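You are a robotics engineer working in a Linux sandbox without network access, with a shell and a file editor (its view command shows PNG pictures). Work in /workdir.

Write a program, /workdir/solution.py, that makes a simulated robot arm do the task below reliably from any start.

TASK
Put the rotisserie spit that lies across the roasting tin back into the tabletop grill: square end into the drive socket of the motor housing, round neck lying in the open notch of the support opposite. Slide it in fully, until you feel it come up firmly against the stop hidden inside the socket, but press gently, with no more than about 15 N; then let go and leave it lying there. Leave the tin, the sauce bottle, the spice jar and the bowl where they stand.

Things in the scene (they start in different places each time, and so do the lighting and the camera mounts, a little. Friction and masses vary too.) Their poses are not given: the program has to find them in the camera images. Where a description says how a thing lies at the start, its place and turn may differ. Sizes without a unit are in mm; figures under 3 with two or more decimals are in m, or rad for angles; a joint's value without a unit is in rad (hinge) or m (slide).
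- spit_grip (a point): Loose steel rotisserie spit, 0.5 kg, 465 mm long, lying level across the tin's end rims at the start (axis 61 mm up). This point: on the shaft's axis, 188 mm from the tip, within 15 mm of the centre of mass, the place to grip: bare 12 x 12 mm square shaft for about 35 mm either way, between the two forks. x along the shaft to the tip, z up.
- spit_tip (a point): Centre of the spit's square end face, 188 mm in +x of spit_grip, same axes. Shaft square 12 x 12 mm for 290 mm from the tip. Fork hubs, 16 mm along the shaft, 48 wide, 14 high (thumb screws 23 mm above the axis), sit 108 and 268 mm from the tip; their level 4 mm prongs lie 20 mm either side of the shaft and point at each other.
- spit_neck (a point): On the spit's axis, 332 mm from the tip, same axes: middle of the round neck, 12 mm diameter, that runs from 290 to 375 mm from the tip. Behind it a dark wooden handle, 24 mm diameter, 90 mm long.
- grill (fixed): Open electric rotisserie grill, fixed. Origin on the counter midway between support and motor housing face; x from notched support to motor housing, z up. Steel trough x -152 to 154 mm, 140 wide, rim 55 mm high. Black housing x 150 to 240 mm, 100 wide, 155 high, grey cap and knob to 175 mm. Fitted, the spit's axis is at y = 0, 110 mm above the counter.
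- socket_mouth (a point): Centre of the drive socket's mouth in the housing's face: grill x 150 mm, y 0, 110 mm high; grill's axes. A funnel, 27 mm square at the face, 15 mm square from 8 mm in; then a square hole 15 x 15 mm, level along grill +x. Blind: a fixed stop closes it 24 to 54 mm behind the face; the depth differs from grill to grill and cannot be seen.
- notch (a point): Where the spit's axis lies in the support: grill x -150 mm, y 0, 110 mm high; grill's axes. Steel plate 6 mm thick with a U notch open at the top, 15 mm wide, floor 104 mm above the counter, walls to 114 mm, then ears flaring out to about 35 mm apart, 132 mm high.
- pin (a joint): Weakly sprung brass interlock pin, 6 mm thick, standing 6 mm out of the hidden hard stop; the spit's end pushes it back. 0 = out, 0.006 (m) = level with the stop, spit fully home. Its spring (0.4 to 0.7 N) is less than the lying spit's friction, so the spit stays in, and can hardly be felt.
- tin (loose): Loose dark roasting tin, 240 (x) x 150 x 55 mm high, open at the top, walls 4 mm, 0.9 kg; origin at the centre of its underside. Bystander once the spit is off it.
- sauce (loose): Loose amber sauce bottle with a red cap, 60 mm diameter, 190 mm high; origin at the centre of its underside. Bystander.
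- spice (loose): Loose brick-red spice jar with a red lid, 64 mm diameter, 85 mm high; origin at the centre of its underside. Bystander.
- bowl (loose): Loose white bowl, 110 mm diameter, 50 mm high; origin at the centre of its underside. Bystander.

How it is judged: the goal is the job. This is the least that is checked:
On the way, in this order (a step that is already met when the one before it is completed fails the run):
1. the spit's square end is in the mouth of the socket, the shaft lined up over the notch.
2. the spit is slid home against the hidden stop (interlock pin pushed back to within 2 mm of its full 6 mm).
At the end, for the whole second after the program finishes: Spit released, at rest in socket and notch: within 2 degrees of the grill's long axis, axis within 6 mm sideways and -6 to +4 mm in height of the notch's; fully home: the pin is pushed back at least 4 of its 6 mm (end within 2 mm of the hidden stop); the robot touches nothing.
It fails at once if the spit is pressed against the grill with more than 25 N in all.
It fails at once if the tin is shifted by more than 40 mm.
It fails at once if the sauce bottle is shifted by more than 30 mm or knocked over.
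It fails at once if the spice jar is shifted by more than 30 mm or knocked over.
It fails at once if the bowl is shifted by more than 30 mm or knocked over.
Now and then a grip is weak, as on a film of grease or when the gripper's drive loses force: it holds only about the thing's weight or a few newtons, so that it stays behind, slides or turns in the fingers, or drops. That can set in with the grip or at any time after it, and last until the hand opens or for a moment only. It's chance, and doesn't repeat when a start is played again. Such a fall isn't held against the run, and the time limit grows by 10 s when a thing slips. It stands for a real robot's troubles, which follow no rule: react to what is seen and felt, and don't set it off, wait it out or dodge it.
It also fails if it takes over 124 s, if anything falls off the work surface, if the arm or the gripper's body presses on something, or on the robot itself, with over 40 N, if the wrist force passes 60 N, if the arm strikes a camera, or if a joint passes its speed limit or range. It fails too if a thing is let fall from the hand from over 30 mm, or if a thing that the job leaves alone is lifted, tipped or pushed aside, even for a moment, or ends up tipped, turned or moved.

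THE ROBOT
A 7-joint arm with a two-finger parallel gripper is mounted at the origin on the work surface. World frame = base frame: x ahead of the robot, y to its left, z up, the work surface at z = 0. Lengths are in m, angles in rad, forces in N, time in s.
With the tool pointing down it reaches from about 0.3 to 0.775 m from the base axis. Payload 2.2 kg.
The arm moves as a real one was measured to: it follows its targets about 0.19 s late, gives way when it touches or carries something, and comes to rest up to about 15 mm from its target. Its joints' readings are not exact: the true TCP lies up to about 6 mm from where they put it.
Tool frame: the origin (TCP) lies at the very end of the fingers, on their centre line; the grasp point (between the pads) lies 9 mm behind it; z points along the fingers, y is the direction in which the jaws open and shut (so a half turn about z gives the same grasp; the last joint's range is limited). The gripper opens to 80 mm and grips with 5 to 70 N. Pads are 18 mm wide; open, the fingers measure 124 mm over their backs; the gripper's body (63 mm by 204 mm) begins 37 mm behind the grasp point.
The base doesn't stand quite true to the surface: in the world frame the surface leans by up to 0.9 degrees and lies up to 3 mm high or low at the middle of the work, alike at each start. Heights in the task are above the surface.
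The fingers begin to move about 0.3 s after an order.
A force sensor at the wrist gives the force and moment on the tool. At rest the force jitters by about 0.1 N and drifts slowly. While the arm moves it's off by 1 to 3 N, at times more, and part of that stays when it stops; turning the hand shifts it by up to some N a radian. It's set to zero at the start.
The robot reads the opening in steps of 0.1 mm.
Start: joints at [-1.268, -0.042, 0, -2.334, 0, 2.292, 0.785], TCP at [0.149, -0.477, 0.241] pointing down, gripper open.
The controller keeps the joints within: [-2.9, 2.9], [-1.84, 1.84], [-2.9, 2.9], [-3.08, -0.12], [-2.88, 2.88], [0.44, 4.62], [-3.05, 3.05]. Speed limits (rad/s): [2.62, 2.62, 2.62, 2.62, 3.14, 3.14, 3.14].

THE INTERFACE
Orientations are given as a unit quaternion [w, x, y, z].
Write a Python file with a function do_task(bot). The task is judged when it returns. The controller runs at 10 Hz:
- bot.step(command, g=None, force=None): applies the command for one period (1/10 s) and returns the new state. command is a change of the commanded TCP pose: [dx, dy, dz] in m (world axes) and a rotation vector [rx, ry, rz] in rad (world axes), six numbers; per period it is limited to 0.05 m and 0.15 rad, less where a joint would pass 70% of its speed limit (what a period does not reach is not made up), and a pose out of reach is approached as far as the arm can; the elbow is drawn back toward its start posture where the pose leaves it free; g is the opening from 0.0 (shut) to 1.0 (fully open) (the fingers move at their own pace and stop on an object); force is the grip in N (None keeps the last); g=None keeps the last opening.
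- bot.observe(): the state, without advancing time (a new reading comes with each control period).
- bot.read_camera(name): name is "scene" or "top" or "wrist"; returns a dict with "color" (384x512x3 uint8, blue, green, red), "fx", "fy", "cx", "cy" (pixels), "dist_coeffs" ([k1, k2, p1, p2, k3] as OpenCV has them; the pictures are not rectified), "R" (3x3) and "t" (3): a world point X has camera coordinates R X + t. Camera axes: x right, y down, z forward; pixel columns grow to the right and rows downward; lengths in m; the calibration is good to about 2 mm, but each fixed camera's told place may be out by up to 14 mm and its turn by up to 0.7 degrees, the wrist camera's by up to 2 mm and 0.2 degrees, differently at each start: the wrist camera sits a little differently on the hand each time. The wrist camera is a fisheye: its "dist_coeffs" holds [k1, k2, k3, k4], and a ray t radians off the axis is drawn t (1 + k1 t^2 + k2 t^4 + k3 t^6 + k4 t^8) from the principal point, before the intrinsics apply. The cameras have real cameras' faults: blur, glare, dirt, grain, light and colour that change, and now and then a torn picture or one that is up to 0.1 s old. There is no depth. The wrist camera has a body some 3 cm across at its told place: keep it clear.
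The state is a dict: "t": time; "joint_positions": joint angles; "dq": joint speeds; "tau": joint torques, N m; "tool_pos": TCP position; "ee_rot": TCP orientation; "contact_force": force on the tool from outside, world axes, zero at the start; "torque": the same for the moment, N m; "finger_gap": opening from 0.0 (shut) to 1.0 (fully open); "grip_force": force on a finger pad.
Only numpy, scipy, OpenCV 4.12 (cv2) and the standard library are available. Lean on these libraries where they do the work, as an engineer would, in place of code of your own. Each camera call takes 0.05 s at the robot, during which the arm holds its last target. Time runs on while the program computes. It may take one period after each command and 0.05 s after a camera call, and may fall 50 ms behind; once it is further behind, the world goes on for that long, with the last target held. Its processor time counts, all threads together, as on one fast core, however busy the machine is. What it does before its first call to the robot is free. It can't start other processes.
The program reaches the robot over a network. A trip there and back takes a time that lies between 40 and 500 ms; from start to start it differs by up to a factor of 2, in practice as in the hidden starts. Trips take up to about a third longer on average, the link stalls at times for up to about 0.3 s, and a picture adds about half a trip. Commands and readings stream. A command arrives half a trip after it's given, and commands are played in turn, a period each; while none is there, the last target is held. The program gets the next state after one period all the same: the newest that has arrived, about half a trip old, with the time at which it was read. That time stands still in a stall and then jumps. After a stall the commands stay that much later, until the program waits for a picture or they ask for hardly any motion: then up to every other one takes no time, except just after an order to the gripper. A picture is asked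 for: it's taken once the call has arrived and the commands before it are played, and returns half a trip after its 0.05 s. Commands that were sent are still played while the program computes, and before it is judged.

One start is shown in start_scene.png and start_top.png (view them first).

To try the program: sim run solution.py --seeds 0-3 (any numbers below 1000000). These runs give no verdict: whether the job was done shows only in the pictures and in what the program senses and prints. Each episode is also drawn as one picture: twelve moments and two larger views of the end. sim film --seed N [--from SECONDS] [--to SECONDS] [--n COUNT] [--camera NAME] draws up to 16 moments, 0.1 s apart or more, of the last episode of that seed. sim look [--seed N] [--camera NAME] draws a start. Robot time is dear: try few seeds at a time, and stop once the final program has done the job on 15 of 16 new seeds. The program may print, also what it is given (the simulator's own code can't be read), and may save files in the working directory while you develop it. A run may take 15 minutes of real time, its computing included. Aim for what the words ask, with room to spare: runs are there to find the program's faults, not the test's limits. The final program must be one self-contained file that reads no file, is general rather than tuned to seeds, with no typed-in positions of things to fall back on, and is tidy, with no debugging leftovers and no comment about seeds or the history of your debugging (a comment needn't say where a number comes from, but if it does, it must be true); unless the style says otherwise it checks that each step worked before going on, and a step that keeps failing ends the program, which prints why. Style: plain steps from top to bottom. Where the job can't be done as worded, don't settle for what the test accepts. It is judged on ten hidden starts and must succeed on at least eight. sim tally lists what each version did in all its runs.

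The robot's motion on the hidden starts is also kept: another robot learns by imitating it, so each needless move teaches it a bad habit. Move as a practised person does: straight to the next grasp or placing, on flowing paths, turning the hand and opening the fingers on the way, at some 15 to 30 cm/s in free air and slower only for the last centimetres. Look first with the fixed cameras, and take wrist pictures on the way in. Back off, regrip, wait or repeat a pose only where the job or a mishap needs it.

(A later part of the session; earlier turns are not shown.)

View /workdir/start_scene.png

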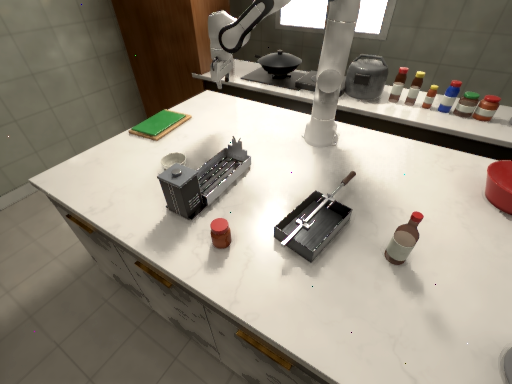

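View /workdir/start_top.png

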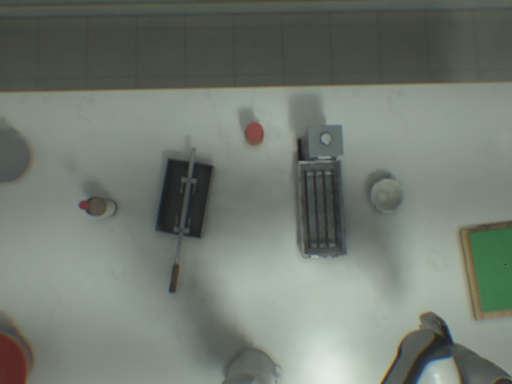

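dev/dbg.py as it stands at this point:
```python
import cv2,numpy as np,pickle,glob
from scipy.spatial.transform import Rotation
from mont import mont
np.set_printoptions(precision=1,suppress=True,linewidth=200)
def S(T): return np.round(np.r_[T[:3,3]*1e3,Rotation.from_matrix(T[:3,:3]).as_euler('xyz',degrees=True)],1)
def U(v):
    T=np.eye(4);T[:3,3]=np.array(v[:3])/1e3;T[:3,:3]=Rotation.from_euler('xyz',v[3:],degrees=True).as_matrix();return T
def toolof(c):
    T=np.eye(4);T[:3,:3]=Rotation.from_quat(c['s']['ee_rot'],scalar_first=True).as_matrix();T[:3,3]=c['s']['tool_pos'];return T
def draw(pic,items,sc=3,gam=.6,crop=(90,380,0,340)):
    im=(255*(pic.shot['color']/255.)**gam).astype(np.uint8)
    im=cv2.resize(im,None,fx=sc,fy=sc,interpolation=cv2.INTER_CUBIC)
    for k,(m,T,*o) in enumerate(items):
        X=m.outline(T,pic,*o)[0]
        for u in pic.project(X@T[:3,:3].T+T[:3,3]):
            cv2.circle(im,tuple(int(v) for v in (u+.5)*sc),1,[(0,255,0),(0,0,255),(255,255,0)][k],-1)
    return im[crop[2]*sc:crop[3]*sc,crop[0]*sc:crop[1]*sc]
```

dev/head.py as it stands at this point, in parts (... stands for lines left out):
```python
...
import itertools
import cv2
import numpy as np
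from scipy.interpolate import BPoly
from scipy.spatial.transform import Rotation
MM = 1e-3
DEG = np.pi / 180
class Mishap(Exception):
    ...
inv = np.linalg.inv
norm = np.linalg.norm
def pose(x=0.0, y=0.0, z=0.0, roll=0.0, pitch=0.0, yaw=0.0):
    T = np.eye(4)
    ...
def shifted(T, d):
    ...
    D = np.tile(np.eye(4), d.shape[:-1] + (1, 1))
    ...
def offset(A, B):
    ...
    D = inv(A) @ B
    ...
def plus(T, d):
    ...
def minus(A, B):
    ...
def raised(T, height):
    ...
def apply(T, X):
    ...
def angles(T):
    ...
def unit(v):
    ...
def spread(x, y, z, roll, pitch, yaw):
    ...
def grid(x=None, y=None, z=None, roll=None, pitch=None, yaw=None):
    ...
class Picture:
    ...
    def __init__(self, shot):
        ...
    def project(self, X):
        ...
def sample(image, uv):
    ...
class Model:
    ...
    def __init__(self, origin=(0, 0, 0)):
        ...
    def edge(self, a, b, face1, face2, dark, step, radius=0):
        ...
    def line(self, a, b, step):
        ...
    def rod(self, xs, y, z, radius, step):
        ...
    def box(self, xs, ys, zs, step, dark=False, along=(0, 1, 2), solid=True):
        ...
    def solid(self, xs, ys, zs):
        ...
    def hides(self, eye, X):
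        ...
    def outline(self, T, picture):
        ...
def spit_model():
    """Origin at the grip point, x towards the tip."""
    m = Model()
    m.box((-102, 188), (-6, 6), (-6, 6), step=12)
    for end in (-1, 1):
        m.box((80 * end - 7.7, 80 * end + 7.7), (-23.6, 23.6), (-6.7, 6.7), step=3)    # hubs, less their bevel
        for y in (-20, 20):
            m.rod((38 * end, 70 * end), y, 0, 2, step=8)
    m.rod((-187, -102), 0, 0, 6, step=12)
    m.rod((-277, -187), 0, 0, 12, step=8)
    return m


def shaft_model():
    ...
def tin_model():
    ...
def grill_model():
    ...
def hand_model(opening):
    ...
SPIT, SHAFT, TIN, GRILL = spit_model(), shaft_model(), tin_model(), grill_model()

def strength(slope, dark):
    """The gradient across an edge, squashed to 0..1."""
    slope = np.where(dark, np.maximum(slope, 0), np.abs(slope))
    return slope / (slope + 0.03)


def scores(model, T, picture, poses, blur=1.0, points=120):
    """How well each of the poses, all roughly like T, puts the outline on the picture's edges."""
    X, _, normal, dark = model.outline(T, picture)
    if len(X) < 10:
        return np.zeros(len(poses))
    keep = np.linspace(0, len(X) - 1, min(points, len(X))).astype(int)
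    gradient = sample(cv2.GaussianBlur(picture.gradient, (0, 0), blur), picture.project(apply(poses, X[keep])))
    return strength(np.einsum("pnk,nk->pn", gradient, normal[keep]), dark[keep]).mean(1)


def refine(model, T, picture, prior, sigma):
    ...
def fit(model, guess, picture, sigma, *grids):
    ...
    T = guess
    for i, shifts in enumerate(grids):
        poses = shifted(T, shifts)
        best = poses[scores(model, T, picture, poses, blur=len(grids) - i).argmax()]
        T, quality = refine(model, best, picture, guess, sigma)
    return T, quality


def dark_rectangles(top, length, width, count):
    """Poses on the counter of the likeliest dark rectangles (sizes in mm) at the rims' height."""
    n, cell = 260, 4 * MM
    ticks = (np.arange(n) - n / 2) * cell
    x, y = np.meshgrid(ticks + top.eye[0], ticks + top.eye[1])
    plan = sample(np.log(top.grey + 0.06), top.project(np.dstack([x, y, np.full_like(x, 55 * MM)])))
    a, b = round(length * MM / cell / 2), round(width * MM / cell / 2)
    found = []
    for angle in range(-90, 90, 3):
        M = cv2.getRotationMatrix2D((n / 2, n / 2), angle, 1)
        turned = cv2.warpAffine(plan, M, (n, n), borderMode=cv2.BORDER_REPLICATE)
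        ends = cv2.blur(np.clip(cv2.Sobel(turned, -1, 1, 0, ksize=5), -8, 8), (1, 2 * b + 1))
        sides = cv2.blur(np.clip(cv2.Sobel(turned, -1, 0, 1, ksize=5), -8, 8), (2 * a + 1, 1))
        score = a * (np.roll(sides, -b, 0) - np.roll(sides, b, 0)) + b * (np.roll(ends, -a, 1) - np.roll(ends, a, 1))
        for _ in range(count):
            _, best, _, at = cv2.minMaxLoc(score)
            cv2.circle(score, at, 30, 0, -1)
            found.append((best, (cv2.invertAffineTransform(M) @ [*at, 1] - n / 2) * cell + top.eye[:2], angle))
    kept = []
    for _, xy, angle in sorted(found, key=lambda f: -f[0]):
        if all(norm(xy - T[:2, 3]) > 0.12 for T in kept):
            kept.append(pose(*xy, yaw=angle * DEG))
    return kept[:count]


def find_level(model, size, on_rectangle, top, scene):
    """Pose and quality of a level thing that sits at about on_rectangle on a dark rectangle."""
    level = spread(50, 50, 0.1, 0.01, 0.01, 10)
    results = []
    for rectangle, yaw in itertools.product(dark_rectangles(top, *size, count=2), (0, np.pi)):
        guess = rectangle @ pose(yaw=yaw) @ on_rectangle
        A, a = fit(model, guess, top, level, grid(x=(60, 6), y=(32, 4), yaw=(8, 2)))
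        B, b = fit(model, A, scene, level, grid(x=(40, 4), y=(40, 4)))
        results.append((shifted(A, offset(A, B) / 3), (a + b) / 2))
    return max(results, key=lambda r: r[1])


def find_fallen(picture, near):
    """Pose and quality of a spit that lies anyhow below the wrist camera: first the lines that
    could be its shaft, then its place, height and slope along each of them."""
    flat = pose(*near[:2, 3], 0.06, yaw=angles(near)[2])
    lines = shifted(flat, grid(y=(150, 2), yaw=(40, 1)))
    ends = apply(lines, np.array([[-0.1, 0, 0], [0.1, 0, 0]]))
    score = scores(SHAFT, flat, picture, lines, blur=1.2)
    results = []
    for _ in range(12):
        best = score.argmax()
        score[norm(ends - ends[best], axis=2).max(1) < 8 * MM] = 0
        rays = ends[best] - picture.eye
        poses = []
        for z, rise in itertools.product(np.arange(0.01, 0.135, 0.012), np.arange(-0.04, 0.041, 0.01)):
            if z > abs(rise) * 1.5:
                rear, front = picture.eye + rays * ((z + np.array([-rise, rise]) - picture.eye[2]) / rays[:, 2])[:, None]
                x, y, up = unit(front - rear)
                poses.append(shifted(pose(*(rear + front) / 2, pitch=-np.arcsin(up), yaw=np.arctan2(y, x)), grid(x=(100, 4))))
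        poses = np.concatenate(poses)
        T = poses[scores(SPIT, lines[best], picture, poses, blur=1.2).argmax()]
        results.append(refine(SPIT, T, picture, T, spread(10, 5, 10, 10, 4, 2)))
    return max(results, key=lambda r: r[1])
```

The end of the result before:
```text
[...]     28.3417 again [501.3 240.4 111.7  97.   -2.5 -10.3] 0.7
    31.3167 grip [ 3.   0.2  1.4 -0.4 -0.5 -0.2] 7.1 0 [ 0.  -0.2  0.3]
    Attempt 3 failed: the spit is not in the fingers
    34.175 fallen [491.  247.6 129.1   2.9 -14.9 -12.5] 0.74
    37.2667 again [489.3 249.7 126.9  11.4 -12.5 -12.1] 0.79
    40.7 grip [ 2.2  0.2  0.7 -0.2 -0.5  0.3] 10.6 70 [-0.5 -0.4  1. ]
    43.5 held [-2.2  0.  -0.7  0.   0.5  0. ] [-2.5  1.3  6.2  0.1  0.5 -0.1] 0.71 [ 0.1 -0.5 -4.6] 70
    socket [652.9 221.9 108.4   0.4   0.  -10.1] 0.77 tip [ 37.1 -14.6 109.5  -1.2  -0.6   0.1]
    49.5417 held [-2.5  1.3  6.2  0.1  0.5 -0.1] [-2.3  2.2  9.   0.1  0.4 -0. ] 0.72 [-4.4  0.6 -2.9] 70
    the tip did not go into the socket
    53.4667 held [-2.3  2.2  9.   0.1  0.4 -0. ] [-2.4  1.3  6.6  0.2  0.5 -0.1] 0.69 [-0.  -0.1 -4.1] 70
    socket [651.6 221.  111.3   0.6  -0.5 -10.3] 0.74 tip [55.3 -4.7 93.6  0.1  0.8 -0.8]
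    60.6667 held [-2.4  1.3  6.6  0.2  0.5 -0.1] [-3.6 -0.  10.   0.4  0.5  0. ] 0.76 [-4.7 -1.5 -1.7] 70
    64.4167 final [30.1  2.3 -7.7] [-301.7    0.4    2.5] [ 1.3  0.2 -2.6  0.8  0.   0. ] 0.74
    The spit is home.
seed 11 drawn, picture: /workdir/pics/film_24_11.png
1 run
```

```bash
cd /workdir; cat > dev/show.py <<'E'
import sys;sys.path.insert(0,'dev')
from dbg import *
P=[p for p in pickle.load(open(sys.argv[1],'rb'))['pics'] if p['name']=='wrist']
I=[]
for i,p in enumerate(P):
    im=(255*(p['color']/255)**.7).astype('uint8'); cv2.putText(im,f"{i} t={p['s']['t']:.1f}",(5,375),0,.6,(0,255,255),1); I.append(im)
mont(I[:12],sys.argv[2])
E
python3 dev/show.py data/r_1799217091608769020.pkl m.png; python3 dev/show.py data/r_1799217153079437229.pkl m2.png
```

View /workdir/m.png

View /workdir/m2.png

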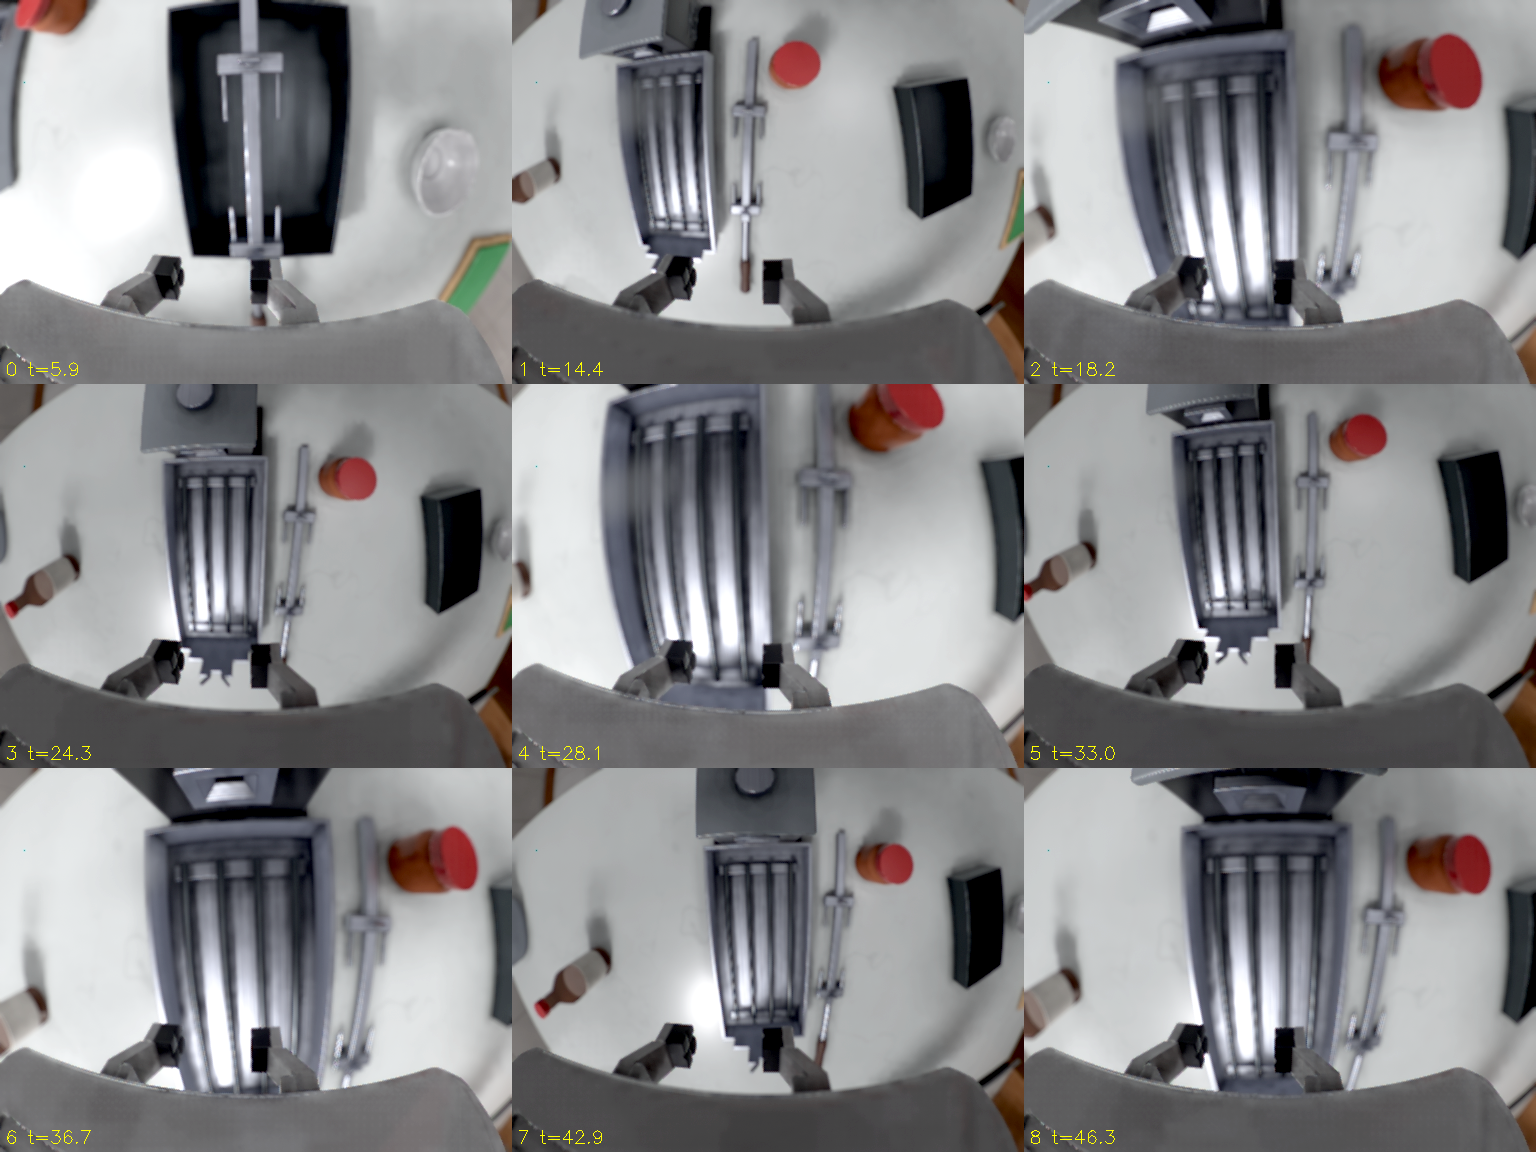

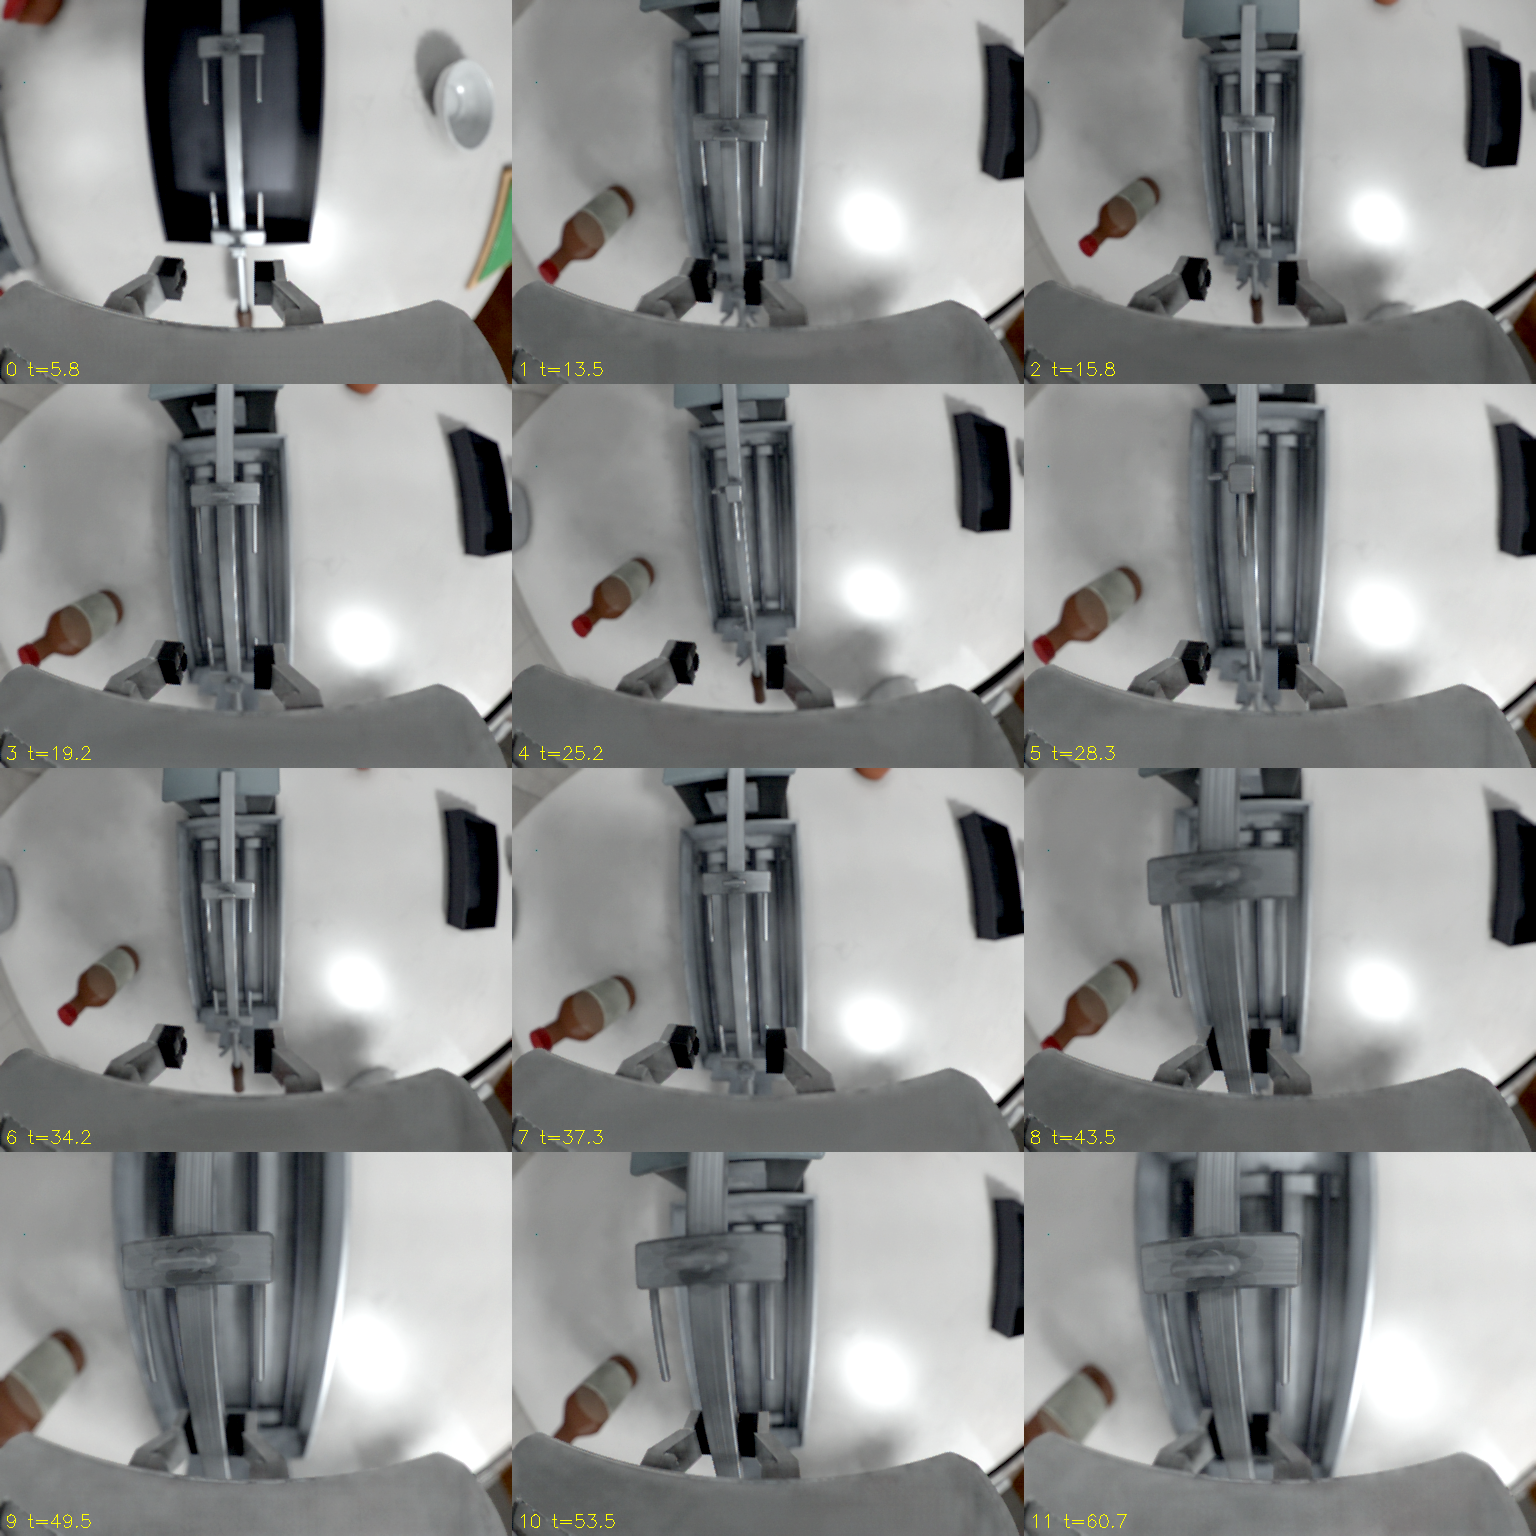

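```bash
cd /workdir; mkdir -p data/v3; mv data/r_* data/v3; python3 - <<'E'
s=open('dev/head.py').read()
def rep(a,b):
    global s
    assert s.count(a)==1,(a,s.count(a)); s=s.replace(a,b)
a=s.index('def scores(');b=s.index('def dark_rect')
s=s[:a]+'''def matches(model, T, picture, poses, blur, points=120):
    """Some points of the outline at T, and how well each lies on an edge at each of the poses."""
    X, _, normal, dark = model.outline(T, picture)
    if len(X) < 10:
        return np.zeros((1, 3)), np.zeros((len(poses), 1))
    keep = np.linspace(0, len(X) - 1, min(points, len(X))).astype(int)
    gradient = sample(cv2.GaussianBlur(picture.gradient, (0, 0), blur), picture.project(apply(poses, X[keep])))
    return X[keep], strength(np.einsum("pnk,nk->pn", gradient, normal[keep]), dark[keep])


def crossings(model, T, picture):
    """For each point of the outline: how it moves across its edge as the pose shifts (pixels per m
    or rad), and the places (pixels) and weights of the picture's edges near it."""
    X, tangent, normal, dark = model.outline(T, picture)
    reach = np.arange(-8, 8.1, 0.5)
    if len(X) < 10:
        return np.zeros((1, 6)), reach[None, 1:-1], 0 * reach[None, 1:-1]
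    uv = picture.project(apply(T, X))
    J = ((picture.project(apply(shifted(T, np.eye(6) * MM), X)) - uv) * normal).sum(-1).T / MM
    comb = (uv[:, None, None] + reach[:, None, None] * normal[:, None, None]
            + np.array([-0.33, 0, 0.33])[:, None] * tangent[:, None, None])
    s = strength((sample(picture.gradient, comb).mean(2) * normal[:, None]).sum(-1), dark[:, None])
    left, mid, right = s[:, :-2], s[:, 1:-1], s[:, 2:]
    peak = (mid > left) & (mid >= right)
    return J, reach[1:-1] + 0.25 * (right - left) / np.where(peak, 2 * mid - left - right, 1), peak * mid ** 2


def refine(model, T, pictures, prior, sigma):
    """Pull the pose T onto the pictures' edges; sigma says how far it may stray from prior.
    Returns the pose and its quality: the share of the outline that lies on an edge."""
    for width in (2.5, 1.5, 1.2, 1.0):
        J, place, weight = map(np.concatenate, zip(*(crossings(model, T, p) for p in pictures)))
        d, pull = np.zeros(6), offset(T, prior)
        for _ in range(6):
            w = weight * np.exp(-0.5 * ((place - (J @ d)[:, None]) / width) ** 2)
            w /= w.sum(1, keepdims=True) + 0.08
            d = np.linalg.solve((J.T * w.sum(1)) @ J / 2 + np.diag(sigma ** -2),
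                                J.T @ (w * place).sum(1) / 2 + pull / sigma ** 2)
        T = shifted(T, d)
    return T, w.sum(1).mean()


def fit(model, guess, pictures, sigma, *grids):
    """The best pose near guess, and its quality: a search and a fine fit for each grid, coarse to fine."""
    T = guess
    for i, shifts in enumerate(grids):
        poses = shifted(T, shifts)
        score = sum(matches(model, T, p, poses, blur=len(grids) - i)[1].mean(1) for p in pictures)
        T, quality = refine(model, poses[score.argmax()], pictures, guess, sigma)
    return T, quality


'''+s[b:]
rep("fit(model, guess, top, level","fit(model, guess, [top], level")
rep("fit(model, A, scene, level","fit(model, A, [scene], level")
s=s[:s.index('def find_fallen')]+'''def whole_spit(T, picture, poses):
    """Scores of spit poses that are high only if every part matches, as the grill's rods do not."""
    X, match = matches(SPIT, T, picture, poses, blur=1.2, points=160)
    x, y, _ = X.T / MM
    hub = np.abs(np.abs(x) - 80) < 8.5
    across = hub & (np.abs(y) < 22)
    parts = [across & (x > 80), across & (0 < x) & (x < 80), across & (x < 0), hub & ~across,
             ~hub & (np.abs(y) < 8), ~hub & (np.abs(y) > 15), x < -187]
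    return np.exp(np.mean([np.log(match[:, p].mean(1) + 0.02) if p.any() else np.full(len(poses), -1.5) for p in parts], 0))


def find_fallen(picture, near):
    """Pose and score of a spit that lies anyhow below the wrist camera: first the lines that
    could be its shaft, then its place, height and slope along each of them."""
    flat = pose(*near[:2, 3], 0.06, yaw=angles(near)[2])
    lines = shifted(flat, grid(y=(180, 2), yaw=(40, 1)))
    ends = apply(lines, np.array([[-0.1, 0, 0], [0.1, 0, 0]]))
    score = matches(SHAFT, flat, picture, lines, blur=1.2)[1].mean(1)
    results = []
    for _ in range(24):
        best = score.argmax()
        score[norm(ends - ends[best], axis=2).max(1) < 11 * MM] = 0
        rays = ends[best] - picture.eye
        poses = []
        for z, rise in itertools.product(np.arange(0.01, 0.16, 0.014), np.arange(-0.03, 0.031, 0.01)):
            if z > abs(rise) * 1.5:
                rear, front = picture.eye + rays * ((z + [-rise, rise] - picture.eye[2]) / rays[:, 2])[:, None]
                x, y, up = unit(front - rear)
                poses.append(pose(*(rear + front) / 2, pitch=-np.arcsin(up), yaw=np.arctan2(y, x)))
        poses = shifted(np.array(poses)[:, None], grid(x=(92, 4))).reshape(-1, 4, 4)
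        T = poses[whole_spit(lines[best], picture, poses).argmax()]
        T, _ = refine(SPIT, T, [picture], T, spread(10, 5, 10, 5, 4, 2))
        results.append((T, whole_spit(T, picture, T[None])[0]))
    if DEBUG: print([(S(T).tolist(),round(float(q),2)) for T,q in sorted(results,key=lambda r:-r[1])[:3]],np.argmax([r[1] for r in results])) #D
    return max(results, key=lambda r: r[1])
DEBUG=0 #D


'''
open('dev/head.py','w').write(s)
E
cat > dev/t8.py <<'E'
import sys;sys.path.insert(0,'dev')
from head import *
import head
from dbg import *
import time
head.DEBUG=1;head.S=S
GR=pose(z=-.009,roll=np.pi);I=[]
for f,idx in (('data/v3/r_1799217091608769020.pkl',(1,3,5,7)),('data/v3/r_1799217153079437229.pkl',(2,4,6)),('data/v2/r_1799216922446635995.pkl',(1,))):
    P=[p for p in pickle.load(open(f,'rb'))['pics'] if p['name']=='wrist']
    def Pi(c):
        p=Picture(c);p.in_front=[(hand_model(c['s']['finger_gap']),toolof(c))];return p
    for i in idx:
        p=Pi(P[i]);t=time.time();T,q=find_fallen(p,toolof(P[i])@GR);t=time.time()-t
        p2=Pi(P[i+1]);T=T@pose(roll=-angles(T)[0])
        r=[fit(SPIT,T@pose(roll=r*DEG),[p,p2],spread(15,10,20,8,6,3),grid(x=(9,3),y=(8,2),z=(24,3),pitch=(8,2))) for r in (0,-35,35,90)]
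        print('   ',round(t,1),[(S(a).tolist(),round(float(b),2)) for a,b in sorted(r,key=lambda r:-r[1])[:2]])
        I.append(draw(p,[(SPIT,T)],sc=2,crop=(130,380,0,330)))
mont(I,'m.png',4)
E
python3 dev/t8.py
```

View /workdir/m.png

```text
[([538.3, 187.7, 46.4, -8.8, -16.5, -35.0], 0.66), ([527.3, 176.3, 68.9, 7.5, -21.3, -37.4], 0.66), ([569.7, 131.6, 55.8, 0.1, -13.4, -44.0], 0.66)] 3
    1.9 [([538.8, 199.4, 38.2, -39.8, -21.2, -33.3], 0.55), ([536.0, 196.0, 45.1, 86.7, -15.0, -28.0], 0.54)]
[([605.3, 189.7, 4.8, 1.7, 0.8, -34.0], 0.62), ([524.6, 181.4, 67.6, -2.9, -15.9, -21.1], 0.62), ([601.3, 194.9, 37.5, 5.9, 0.1, -7.4], 0.59)] 9
    1.3 [([605.4, 188.1, 6.9, 29.1, -2.0, -34.1], 0.45), ([610.4, 188.4, 3.0, -30.3, -3.3, -28.6], 0.44)]
[([587.8, 153.0, 180.4, 8.6, -25.9, -13.3], 0.66), ([612.2, 190.3, -4.5, -2.3, 2.9, 19.7], 0.62), ([608.9, 192.6, 15.9, -8.3, 3.6, -24.2], 0.62)] 13
    1.5 [([585.4, 157.6, 175.3, -28.0, -28.7, -13.2], 0.51), ([588.2, 160.5, 164.2, -16.5, -20.1, -11.7], 0.51)]
[([601.6, 168.9, 96.8, 5.3, -4.4, -9.0], 0.65), ([605.4, 195.2, 57.4, -4.8, -4.6, -7.8], 0.64), ([507.0, 225.5, 33.2, -5.8, -13.7, 1.7], 0.61)] 23
    1.5 [([601.3, 167.6, 71.9, 89.7, -1.8, -9.1], 0.62), ([601.1, 174.1, 121.5, -42.1, -4.2, -7.3], 0.59)]
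[([493.3, 245.5, 128.4, 2.8, -14.0, -12.3], 0.66), ([491.4, 236.2, 128.1, 0.5, -12.9, -9.0], 0.58), ([478.8, 234.1, 71.0, 1.8, -3.5, -15.7], 0.58)] 1
    1.5 [([492.8, 246.5, 126.4, 2.4, -13.4, -12.2], 0.74), ([492.5, 246.7, 127.9, 11.1, -12.1, -12.0], 0.74)]
[([503.4, 267.5, 45.1, 1.5, 16.4, -3.7], 0.58), ([535.3, 221.2, 158.0, -5.7, -4.8, -15.6], 0.57), ([526.0, 245.2, 134.8, 2.0, -4.0, -9.4], 0.56)] 16
    1.3 [([490.8, 242.6, 46.8, 88.8, 16.5, -11.6], 0.66), ([503.2, 258.8, 63.9, 20.9, 7.4, -7.3], 0.6)]
[([491.1, 247.5, 129.3, 2.7, -14.9, -12.5], 0.63), ([482.2, 250.8, 77.8, -1.3, 11.1, -14.3], 0.6), ([482.3, 274.2, 30.6, -0.9, -8.4, -11.7], 0.59)] 1
    1.4 [([489.8, 248.7, 125.6, 2.2, -13.9, -12.3], 0.74), ([490.5, 249.8, 121.1, 17.3, -14.8, -12.4], 0.72)]
[([553.7, 208.8, 66.8, 2.0, 5.9, 13.5], 0.78), ([553.2, 208.4, 70.8, 2.0, 1.7, 13.3], 0.76), ([554.1, 210.2, 47.3, 1.7, -8.3, 12.6], 0.71)] 6
    1.6 [([552.3, 208.8, 67.2, 2.3, 2.1, 13.4], 0.81), ([552.4, 208.8, 67.2, 3.6, 2.0, 13.4], 0.81)]
```

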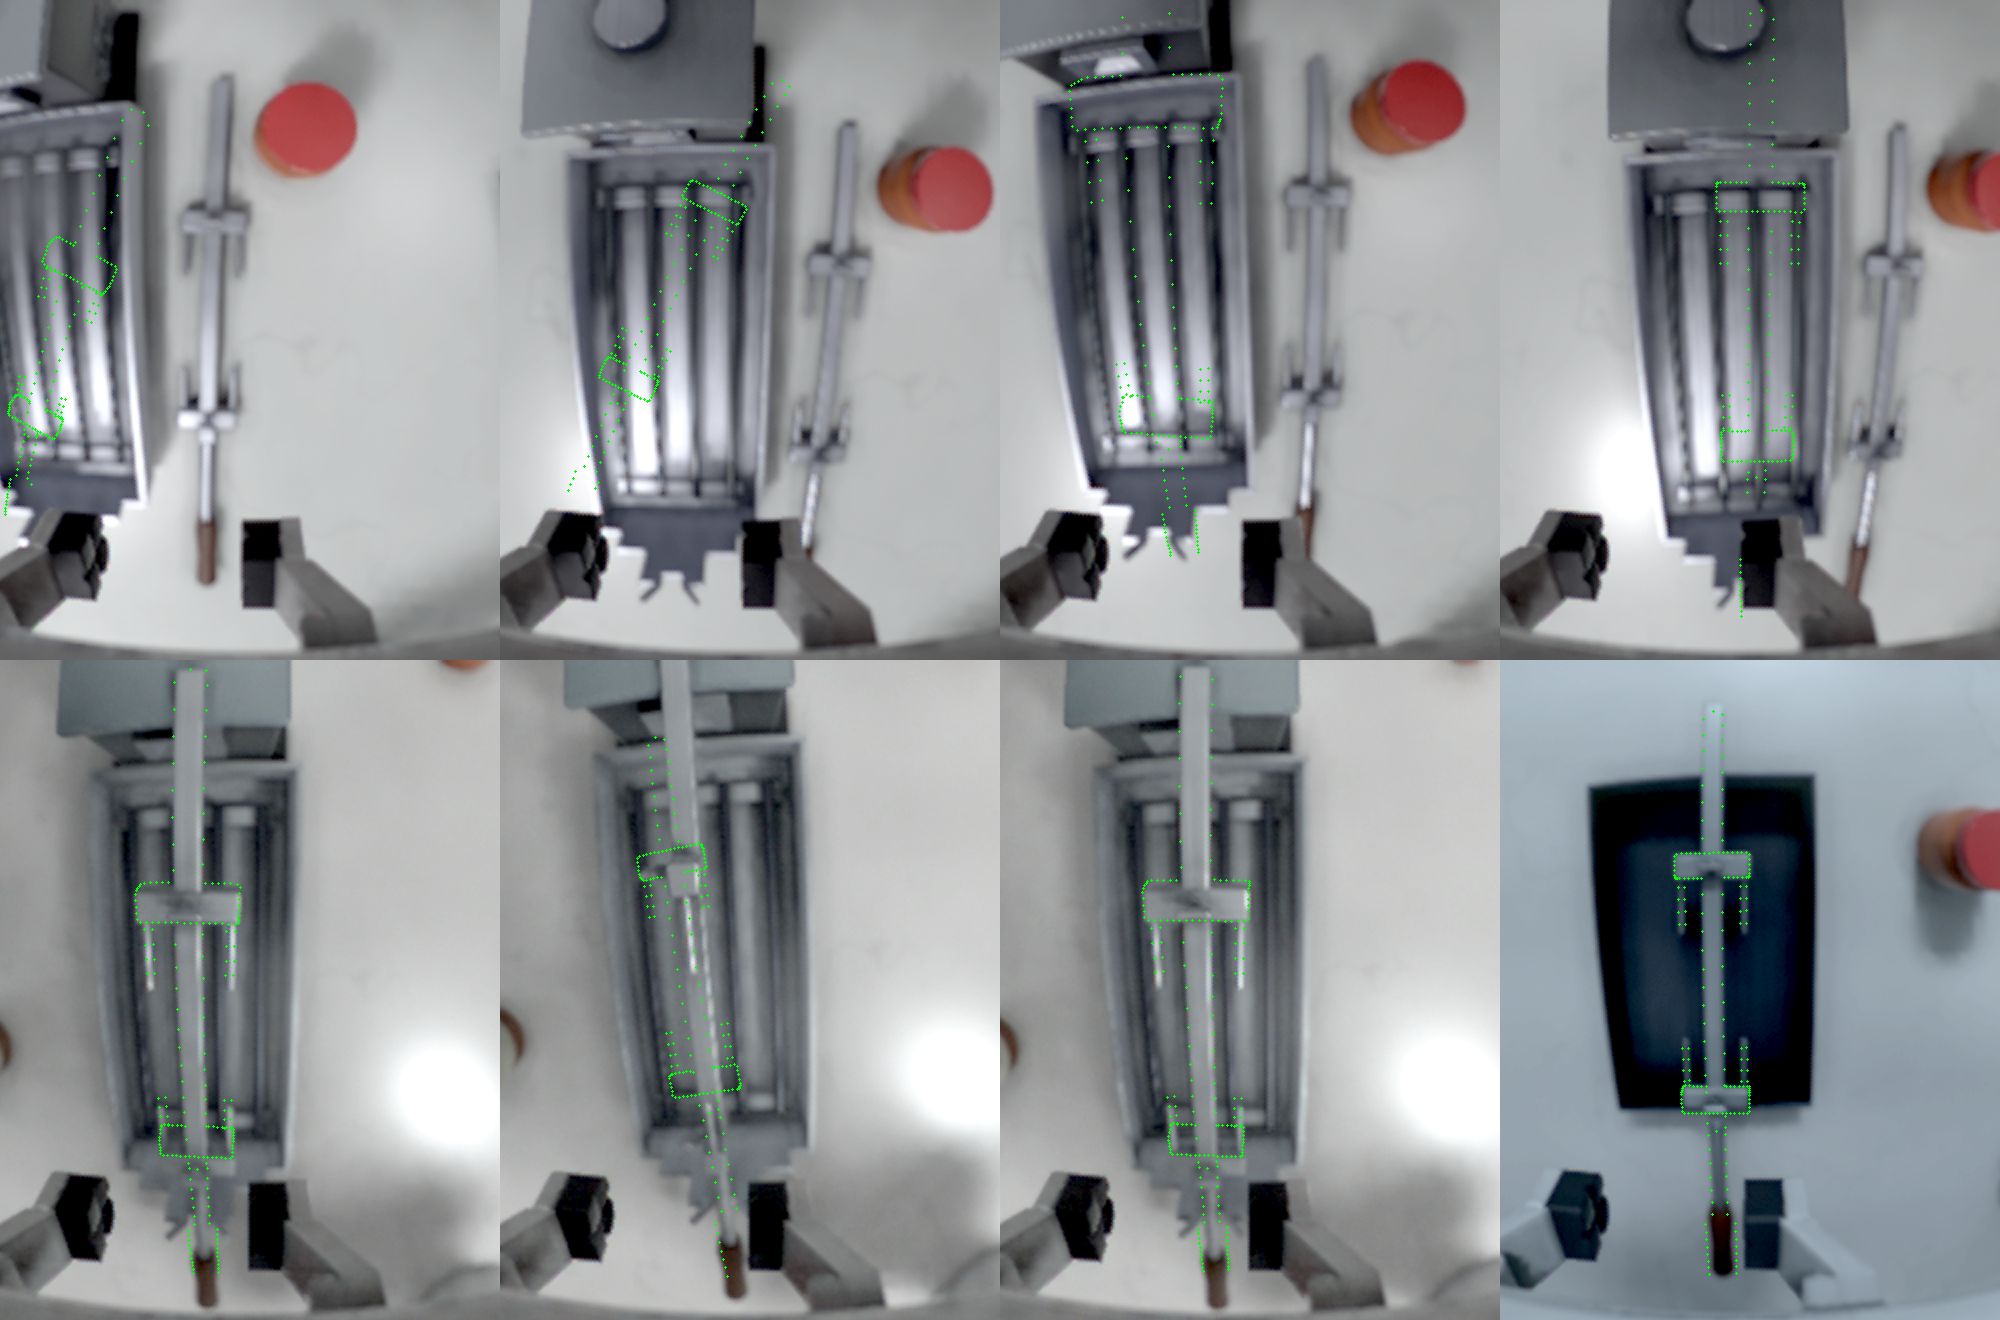

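```bash
cd /workdir; python3 - <<'E'
s=open('dev/head.py').read()
def rep(a,b):
    global s
    assert s.count(a)==1,(a,s.count(a)); s=s.replace(a,b)
rep('''    return X[keep], strength(np.einsum("pnk,nk->pn", gradient, normal[keep]), dark[keep])''',
'''    (gx, gy), (nx, ny) = np.moveaxis(gradient, -1, 0), normal[keep].T.astype(np.float32)
    across, askew = gx * nx + gy * ny, gx * ny - gy * nx
    return X[keep], strength(across, dark[keep]) * (across ** 2 / (across ** 2 + 6 * askew ** 2 + 1e-9))''')
rep('''    flat = pose(*near[:2, 3], 0.06, yaw=angles(near)[2])
    lines = shifted(flat, grid(y=(180, 2), yaw=(40, 1)))
    ends = apply(lines, np.array([[-0.1, 0, 0], [0.1, 0, 0]]))
    score = matches(SHAFT, flat, picture, lines, blur=1.2)[1].mean(1)
''','''    flats = [pose(*near[:2, 3], 0.06, yaw=angles(near)[2] + turn * DEG) for turn in range(-42, 43, 7)]
    fans = [shifted(flat, grid(y=(200, 2), yaw=(3, 1))) for flat in flats]
    score = np.concatenate([matches(SHAFT, flat, picture, fan, blur=1.2)[1].mean(1) for flat, fan in zip(flats, fans)])
    lines = np.concatenate(fans)
    ends = apply(lines, np.array([[-0.1, 0, 0], [0.1, 0, 0]]))
''')
rep('''    m.rod((-277, -187), 0, 0, 12, step=8)
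''','''    m.rod((-277, -187), 0, 0, 12, step=8)
    m.line((-187, -9, 9), (-187, 9, 9), step=4)
    m.line((-277, -8, 8), (-277, 8, 8), step=4)
''')
open('dev/head.py','w').write(s)
E
python3 dev/t8.py
```

View /workdir/m.png

```text
[([650.7, 220.6, 79.9, -22.3, -15.7, -16.2], 0.42), ([533.9, 66.7, 19.1, -14.1, -2.1, -9.3], 0.37), ([628.0, 134.1, 12.9, -3.3, -4.3, -7.9], 0.34)] 14
    1.9 [([650.3, 220.0, 78.3, -33.8, -14.2, -15.5], 0.58), ([647.5, 214.0, 85.0, -20.1, -13.6, -15.9], 0.55)]
[([611.7, 133.2, 118.9, 5.9, 1.0, -9.3], 0.38), ([612.1, 120.9, 61.9, -4.6, 0.5, -6.0], 0.38), ([612.6, 156.5, 114.4, 0.7, 2.1, -8.2], 0.36)] 2
    1.3 [([606.1, 123.2, 109.3, 86.0, -3.5, -5.8], 0.74), ([612.0, 136.8, 119.5, -42.6, -3.2, -7.8], 0.53)]
[([588.3, 152.9, 179.4, 13.2, -26.7, -13.5], 0.39), ([611.3, 183.0, 79.9, 6.0, -14.9, -11.2], 0.38), ([611.9, 129.9, 92.9, 4.4, 7.0, -3.3], 0.36)] 9
    1.3 [([584.5, 158.9, 172.9, -8.1, -27.4, -12.3], 0.54), ([590.7, 168.6, 169.6, 87.1, -27.1, -14.6], 0.52)]
[([615.3, 166.5, 143.8, 3.8, -8.2, -8.4], 0.43), ([605.5, 203.3, 110.3, -3.2, -0.6, -7.1], 0.36), ([645.3, 234.3, 61.3, -3.5, -13.9, -9.8], 0.34)] 15
    1.2 [([616.8, 176.3, 136.9, 38.7, -7.3, -6.4], 0.56), ([618.3, 164.7, 119.9, 4.3, -16.8, -8.9], 0.55)]
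[([486.0, 250.4, 100.0, -4.8, -4.4, -11.1], 0.46), ([482.7, 241.4, 93.6, 3.0, -0.4, -7.1], 0.41), ([482.0, 247.0, 83.9, 1.8, 2.8, -12.9], 0.4)] 1
    1.6 [([492.8, 246.5, 126.4, 2.3, -13.4, -12.1], 0.74), ([493.5, 249.1, 105.7, 89.1, -7.9, -11.5], 0.71)]
[([534.1, 219.0, 138.7, 3.4, -1.6, -14.3], 0.34), ([544.1, 220.3, 121.1, 7.1, -24.0, -17.7], 0.32), ([532.3, 220.3, 161.2, -6.4, -16.4, -3.6], 0.32)] 16
    1.8 [([539.3, 229.7, 135.0, 96.0, -1.7, -9.5], 0.68), ([519.6, 218.2, 142.9, 40.4, -2.3, -11.3], 0.6)]
[([478.7, 238.9, 76.0, -10.7, -5.7, -4.6], 0.41), ([489.5, 249.1, 122.5, 1.3, -12.9, -12.3], 0.39), ([482.9, 242.5, 90.0, -0.5, -10.3, -8.4], 0.37)] 10
    1.5 [([476.3, 242.0, 67.2, 91.9, 2.5, -10.3], 0.69), ([479.0, 232.2, 50.5, -46.2, -11.6, -1.2], 0.63)]
[([553.4, 208.0, 76.5, 1.8, -2.7, 13.0], 0.62), ([553.3, 208.3, 72.9, 2.1, 0.0, 13.1], 0.59), ([554.1, 210.2, 47.8, 1.9, -8.7, 12.6], 0.55)] 6
    1.5 [([552.3, 208.8, 67.2, 2.5, 1.8, 13.4], 0.8), ([552.3, 208.8, 67.2, 4.2, 1.7, 13.4], 0.8)]
```

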